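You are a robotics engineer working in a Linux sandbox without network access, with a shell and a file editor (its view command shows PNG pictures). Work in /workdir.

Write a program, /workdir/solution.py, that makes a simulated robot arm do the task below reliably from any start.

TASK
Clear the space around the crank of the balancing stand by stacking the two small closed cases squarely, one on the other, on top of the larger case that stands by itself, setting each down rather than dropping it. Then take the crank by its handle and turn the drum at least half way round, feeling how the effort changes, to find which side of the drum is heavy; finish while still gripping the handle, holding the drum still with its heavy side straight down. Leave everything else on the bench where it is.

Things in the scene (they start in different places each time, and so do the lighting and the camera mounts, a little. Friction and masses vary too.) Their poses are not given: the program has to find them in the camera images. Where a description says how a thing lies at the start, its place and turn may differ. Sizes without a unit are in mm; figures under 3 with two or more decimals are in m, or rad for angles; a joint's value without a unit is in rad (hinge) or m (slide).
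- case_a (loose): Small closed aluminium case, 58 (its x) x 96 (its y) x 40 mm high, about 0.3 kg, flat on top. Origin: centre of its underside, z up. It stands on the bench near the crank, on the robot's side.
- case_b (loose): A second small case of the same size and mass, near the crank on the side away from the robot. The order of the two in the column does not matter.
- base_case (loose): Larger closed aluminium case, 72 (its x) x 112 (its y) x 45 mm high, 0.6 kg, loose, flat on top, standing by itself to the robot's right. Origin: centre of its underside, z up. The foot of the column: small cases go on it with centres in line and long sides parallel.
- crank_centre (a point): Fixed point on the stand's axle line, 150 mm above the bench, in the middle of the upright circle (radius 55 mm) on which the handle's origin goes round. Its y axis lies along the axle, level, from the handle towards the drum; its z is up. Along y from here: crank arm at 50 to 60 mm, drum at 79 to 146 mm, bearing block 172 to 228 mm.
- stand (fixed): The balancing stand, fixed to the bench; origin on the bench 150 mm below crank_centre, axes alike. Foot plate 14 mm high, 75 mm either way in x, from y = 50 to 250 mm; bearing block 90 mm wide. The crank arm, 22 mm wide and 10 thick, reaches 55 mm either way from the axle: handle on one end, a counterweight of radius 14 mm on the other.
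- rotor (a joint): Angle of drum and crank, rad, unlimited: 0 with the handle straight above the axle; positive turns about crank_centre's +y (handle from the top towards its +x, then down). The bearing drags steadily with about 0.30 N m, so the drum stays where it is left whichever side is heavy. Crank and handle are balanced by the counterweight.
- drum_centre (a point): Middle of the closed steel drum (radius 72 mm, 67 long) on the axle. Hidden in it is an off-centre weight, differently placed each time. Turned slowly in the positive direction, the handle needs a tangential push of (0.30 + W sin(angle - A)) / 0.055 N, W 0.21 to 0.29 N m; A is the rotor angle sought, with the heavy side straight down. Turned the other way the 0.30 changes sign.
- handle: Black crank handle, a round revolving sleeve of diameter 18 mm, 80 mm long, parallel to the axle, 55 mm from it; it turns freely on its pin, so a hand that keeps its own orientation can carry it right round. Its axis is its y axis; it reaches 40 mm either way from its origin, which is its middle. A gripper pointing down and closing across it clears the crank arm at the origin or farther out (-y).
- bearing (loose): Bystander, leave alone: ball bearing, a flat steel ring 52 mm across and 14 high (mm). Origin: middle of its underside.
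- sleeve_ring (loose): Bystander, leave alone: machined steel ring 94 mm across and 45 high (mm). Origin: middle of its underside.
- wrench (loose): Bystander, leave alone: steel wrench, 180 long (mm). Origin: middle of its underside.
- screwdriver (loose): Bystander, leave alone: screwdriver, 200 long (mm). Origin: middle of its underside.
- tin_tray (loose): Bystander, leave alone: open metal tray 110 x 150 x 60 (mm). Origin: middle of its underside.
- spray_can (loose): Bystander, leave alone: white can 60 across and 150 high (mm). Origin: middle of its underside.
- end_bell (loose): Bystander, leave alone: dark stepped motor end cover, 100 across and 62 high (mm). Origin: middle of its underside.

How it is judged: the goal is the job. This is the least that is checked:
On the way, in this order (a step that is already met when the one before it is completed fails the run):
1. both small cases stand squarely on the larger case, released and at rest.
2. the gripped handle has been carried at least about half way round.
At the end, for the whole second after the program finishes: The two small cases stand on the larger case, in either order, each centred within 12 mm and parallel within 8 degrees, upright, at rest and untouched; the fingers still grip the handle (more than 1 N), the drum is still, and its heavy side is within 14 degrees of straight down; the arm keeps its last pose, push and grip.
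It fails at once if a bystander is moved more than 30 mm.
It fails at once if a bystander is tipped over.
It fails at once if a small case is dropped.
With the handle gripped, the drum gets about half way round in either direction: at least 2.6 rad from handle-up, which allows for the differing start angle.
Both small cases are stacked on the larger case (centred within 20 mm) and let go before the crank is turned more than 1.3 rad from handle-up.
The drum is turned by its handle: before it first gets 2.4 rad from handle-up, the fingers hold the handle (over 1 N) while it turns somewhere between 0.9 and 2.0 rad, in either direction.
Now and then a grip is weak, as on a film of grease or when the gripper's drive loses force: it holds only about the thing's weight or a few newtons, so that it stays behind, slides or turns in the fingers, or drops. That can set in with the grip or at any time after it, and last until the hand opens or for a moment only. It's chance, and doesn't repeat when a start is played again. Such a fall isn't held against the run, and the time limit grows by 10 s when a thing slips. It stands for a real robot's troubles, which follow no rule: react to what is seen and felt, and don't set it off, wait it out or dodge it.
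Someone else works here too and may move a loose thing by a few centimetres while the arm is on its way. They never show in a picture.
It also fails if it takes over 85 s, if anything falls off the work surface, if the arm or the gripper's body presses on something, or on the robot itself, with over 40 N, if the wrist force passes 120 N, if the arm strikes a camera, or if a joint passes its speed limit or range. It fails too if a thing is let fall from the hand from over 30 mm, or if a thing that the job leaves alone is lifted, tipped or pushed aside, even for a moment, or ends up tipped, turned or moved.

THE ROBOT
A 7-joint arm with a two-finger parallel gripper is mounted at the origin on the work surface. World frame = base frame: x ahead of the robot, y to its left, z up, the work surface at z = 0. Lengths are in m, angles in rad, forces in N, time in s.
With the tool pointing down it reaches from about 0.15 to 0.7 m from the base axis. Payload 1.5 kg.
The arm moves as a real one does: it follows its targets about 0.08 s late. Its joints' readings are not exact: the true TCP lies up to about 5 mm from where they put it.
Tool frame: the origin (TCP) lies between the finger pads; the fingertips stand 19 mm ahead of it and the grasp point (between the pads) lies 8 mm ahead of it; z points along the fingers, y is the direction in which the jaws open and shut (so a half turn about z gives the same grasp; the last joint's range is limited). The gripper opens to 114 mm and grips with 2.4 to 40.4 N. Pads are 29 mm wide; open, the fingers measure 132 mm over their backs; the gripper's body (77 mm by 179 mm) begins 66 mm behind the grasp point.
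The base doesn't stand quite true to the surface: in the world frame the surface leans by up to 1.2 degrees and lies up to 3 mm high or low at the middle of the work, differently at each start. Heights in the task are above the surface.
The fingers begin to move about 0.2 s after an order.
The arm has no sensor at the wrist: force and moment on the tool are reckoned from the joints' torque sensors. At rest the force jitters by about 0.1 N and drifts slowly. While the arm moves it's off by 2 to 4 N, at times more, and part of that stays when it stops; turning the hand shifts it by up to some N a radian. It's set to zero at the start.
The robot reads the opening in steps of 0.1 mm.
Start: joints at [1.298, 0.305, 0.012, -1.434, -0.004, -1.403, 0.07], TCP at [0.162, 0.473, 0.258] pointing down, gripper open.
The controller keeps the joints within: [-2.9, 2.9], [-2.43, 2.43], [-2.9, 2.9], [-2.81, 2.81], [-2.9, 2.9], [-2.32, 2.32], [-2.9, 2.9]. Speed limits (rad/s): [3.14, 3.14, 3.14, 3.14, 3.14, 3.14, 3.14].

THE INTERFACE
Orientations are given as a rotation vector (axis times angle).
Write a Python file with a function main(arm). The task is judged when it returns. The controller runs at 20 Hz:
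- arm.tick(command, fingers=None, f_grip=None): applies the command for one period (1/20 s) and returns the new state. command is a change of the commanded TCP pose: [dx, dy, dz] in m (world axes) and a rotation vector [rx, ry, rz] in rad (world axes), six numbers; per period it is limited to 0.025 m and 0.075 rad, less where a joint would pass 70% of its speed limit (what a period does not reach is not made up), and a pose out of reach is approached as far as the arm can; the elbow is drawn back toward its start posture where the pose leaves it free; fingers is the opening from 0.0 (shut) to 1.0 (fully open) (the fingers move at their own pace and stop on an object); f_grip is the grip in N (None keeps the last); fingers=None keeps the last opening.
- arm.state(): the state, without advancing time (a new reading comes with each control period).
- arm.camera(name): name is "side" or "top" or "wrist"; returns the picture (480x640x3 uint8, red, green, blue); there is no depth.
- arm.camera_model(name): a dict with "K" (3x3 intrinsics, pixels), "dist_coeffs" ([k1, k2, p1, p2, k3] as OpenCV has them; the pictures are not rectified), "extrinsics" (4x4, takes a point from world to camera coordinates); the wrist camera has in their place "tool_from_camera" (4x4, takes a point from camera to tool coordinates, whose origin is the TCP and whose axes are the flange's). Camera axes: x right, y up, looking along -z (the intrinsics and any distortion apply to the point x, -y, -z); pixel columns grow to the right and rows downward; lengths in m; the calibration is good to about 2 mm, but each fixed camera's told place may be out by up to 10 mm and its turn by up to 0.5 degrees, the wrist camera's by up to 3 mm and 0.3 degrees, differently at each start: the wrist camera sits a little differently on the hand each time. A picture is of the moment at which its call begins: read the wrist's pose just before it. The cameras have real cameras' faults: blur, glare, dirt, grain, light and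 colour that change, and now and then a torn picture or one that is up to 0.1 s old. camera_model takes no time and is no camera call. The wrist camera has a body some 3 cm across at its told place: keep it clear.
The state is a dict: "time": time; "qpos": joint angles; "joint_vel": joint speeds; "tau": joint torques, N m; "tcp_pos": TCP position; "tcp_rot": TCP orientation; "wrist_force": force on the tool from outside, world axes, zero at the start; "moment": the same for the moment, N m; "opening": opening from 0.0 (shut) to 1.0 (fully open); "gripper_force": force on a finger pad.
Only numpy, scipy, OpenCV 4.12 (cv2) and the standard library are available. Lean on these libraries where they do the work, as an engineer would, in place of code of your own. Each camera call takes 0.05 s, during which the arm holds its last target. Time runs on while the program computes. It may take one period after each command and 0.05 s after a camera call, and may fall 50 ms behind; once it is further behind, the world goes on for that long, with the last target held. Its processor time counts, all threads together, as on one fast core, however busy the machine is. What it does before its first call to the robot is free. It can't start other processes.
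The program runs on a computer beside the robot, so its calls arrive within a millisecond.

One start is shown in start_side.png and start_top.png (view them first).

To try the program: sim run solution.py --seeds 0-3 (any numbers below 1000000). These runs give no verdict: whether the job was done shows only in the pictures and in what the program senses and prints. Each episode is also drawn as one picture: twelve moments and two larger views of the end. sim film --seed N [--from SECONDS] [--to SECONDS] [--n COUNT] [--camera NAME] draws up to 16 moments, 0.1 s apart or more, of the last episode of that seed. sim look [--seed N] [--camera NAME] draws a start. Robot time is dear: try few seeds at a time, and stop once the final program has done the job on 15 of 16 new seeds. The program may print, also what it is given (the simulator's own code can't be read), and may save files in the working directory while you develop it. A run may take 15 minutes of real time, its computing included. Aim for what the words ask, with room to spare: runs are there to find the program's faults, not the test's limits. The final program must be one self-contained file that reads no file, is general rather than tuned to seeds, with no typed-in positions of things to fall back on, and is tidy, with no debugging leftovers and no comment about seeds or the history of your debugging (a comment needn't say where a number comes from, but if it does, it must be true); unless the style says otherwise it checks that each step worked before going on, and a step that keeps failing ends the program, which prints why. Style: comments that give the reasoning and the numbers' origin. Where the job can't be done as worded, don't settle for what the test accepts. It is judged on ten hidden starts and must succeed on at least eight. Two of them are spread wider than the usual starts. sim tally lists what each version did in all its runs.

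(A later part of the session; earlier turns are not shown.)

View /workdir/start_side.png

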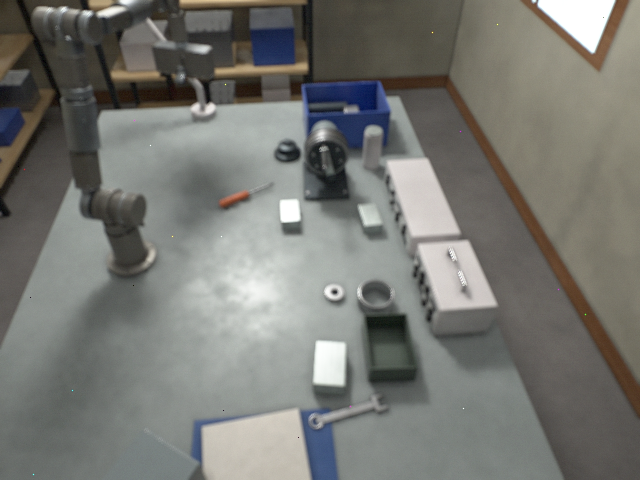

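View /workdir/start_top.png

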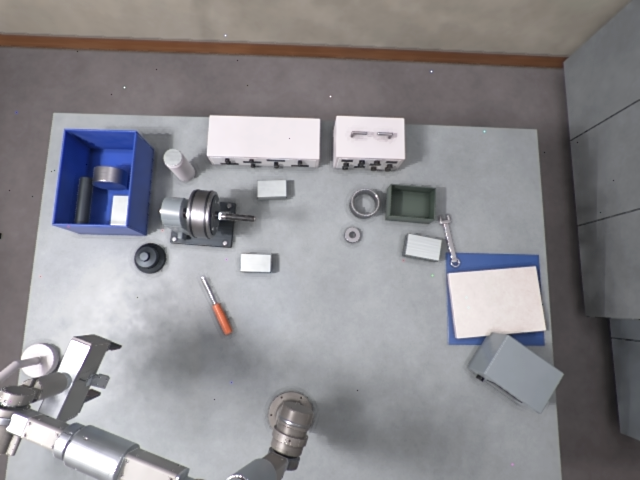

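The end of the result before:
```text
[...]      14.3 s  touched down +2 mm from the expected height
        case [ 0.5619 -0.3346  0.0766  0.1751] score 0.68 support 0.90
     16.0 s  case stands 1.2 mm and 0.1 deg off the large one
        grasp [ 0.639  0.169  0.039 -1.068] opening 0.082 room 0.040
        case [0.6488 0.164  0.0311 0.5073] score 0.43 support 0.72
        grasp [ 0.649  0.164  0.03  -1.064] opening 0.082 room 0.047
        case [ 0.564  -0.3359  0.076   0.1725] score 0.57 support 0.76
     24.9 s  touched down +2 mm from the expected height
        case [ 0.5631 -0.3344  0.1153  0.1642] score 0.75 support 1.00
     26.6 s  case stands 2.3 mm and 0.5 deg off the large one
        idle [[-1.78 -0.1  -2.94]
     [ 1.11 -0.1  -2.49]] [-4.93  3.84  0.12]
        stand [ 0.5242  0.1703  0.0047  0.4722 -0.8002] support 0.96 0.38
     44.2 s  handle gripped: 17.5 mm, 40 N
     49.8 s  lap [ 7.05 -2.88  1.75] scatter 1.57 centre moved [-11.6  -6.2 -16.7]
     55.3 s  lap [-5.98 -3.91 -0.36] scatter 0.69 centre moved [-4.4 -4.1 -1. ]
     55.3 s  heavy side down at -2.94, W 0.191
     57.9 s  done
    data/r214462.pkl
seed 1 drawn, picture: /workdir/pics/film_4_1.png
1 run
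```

View /workdir/m.png

View /workdir/p.png

View /workdir/pics/film_4_1.png

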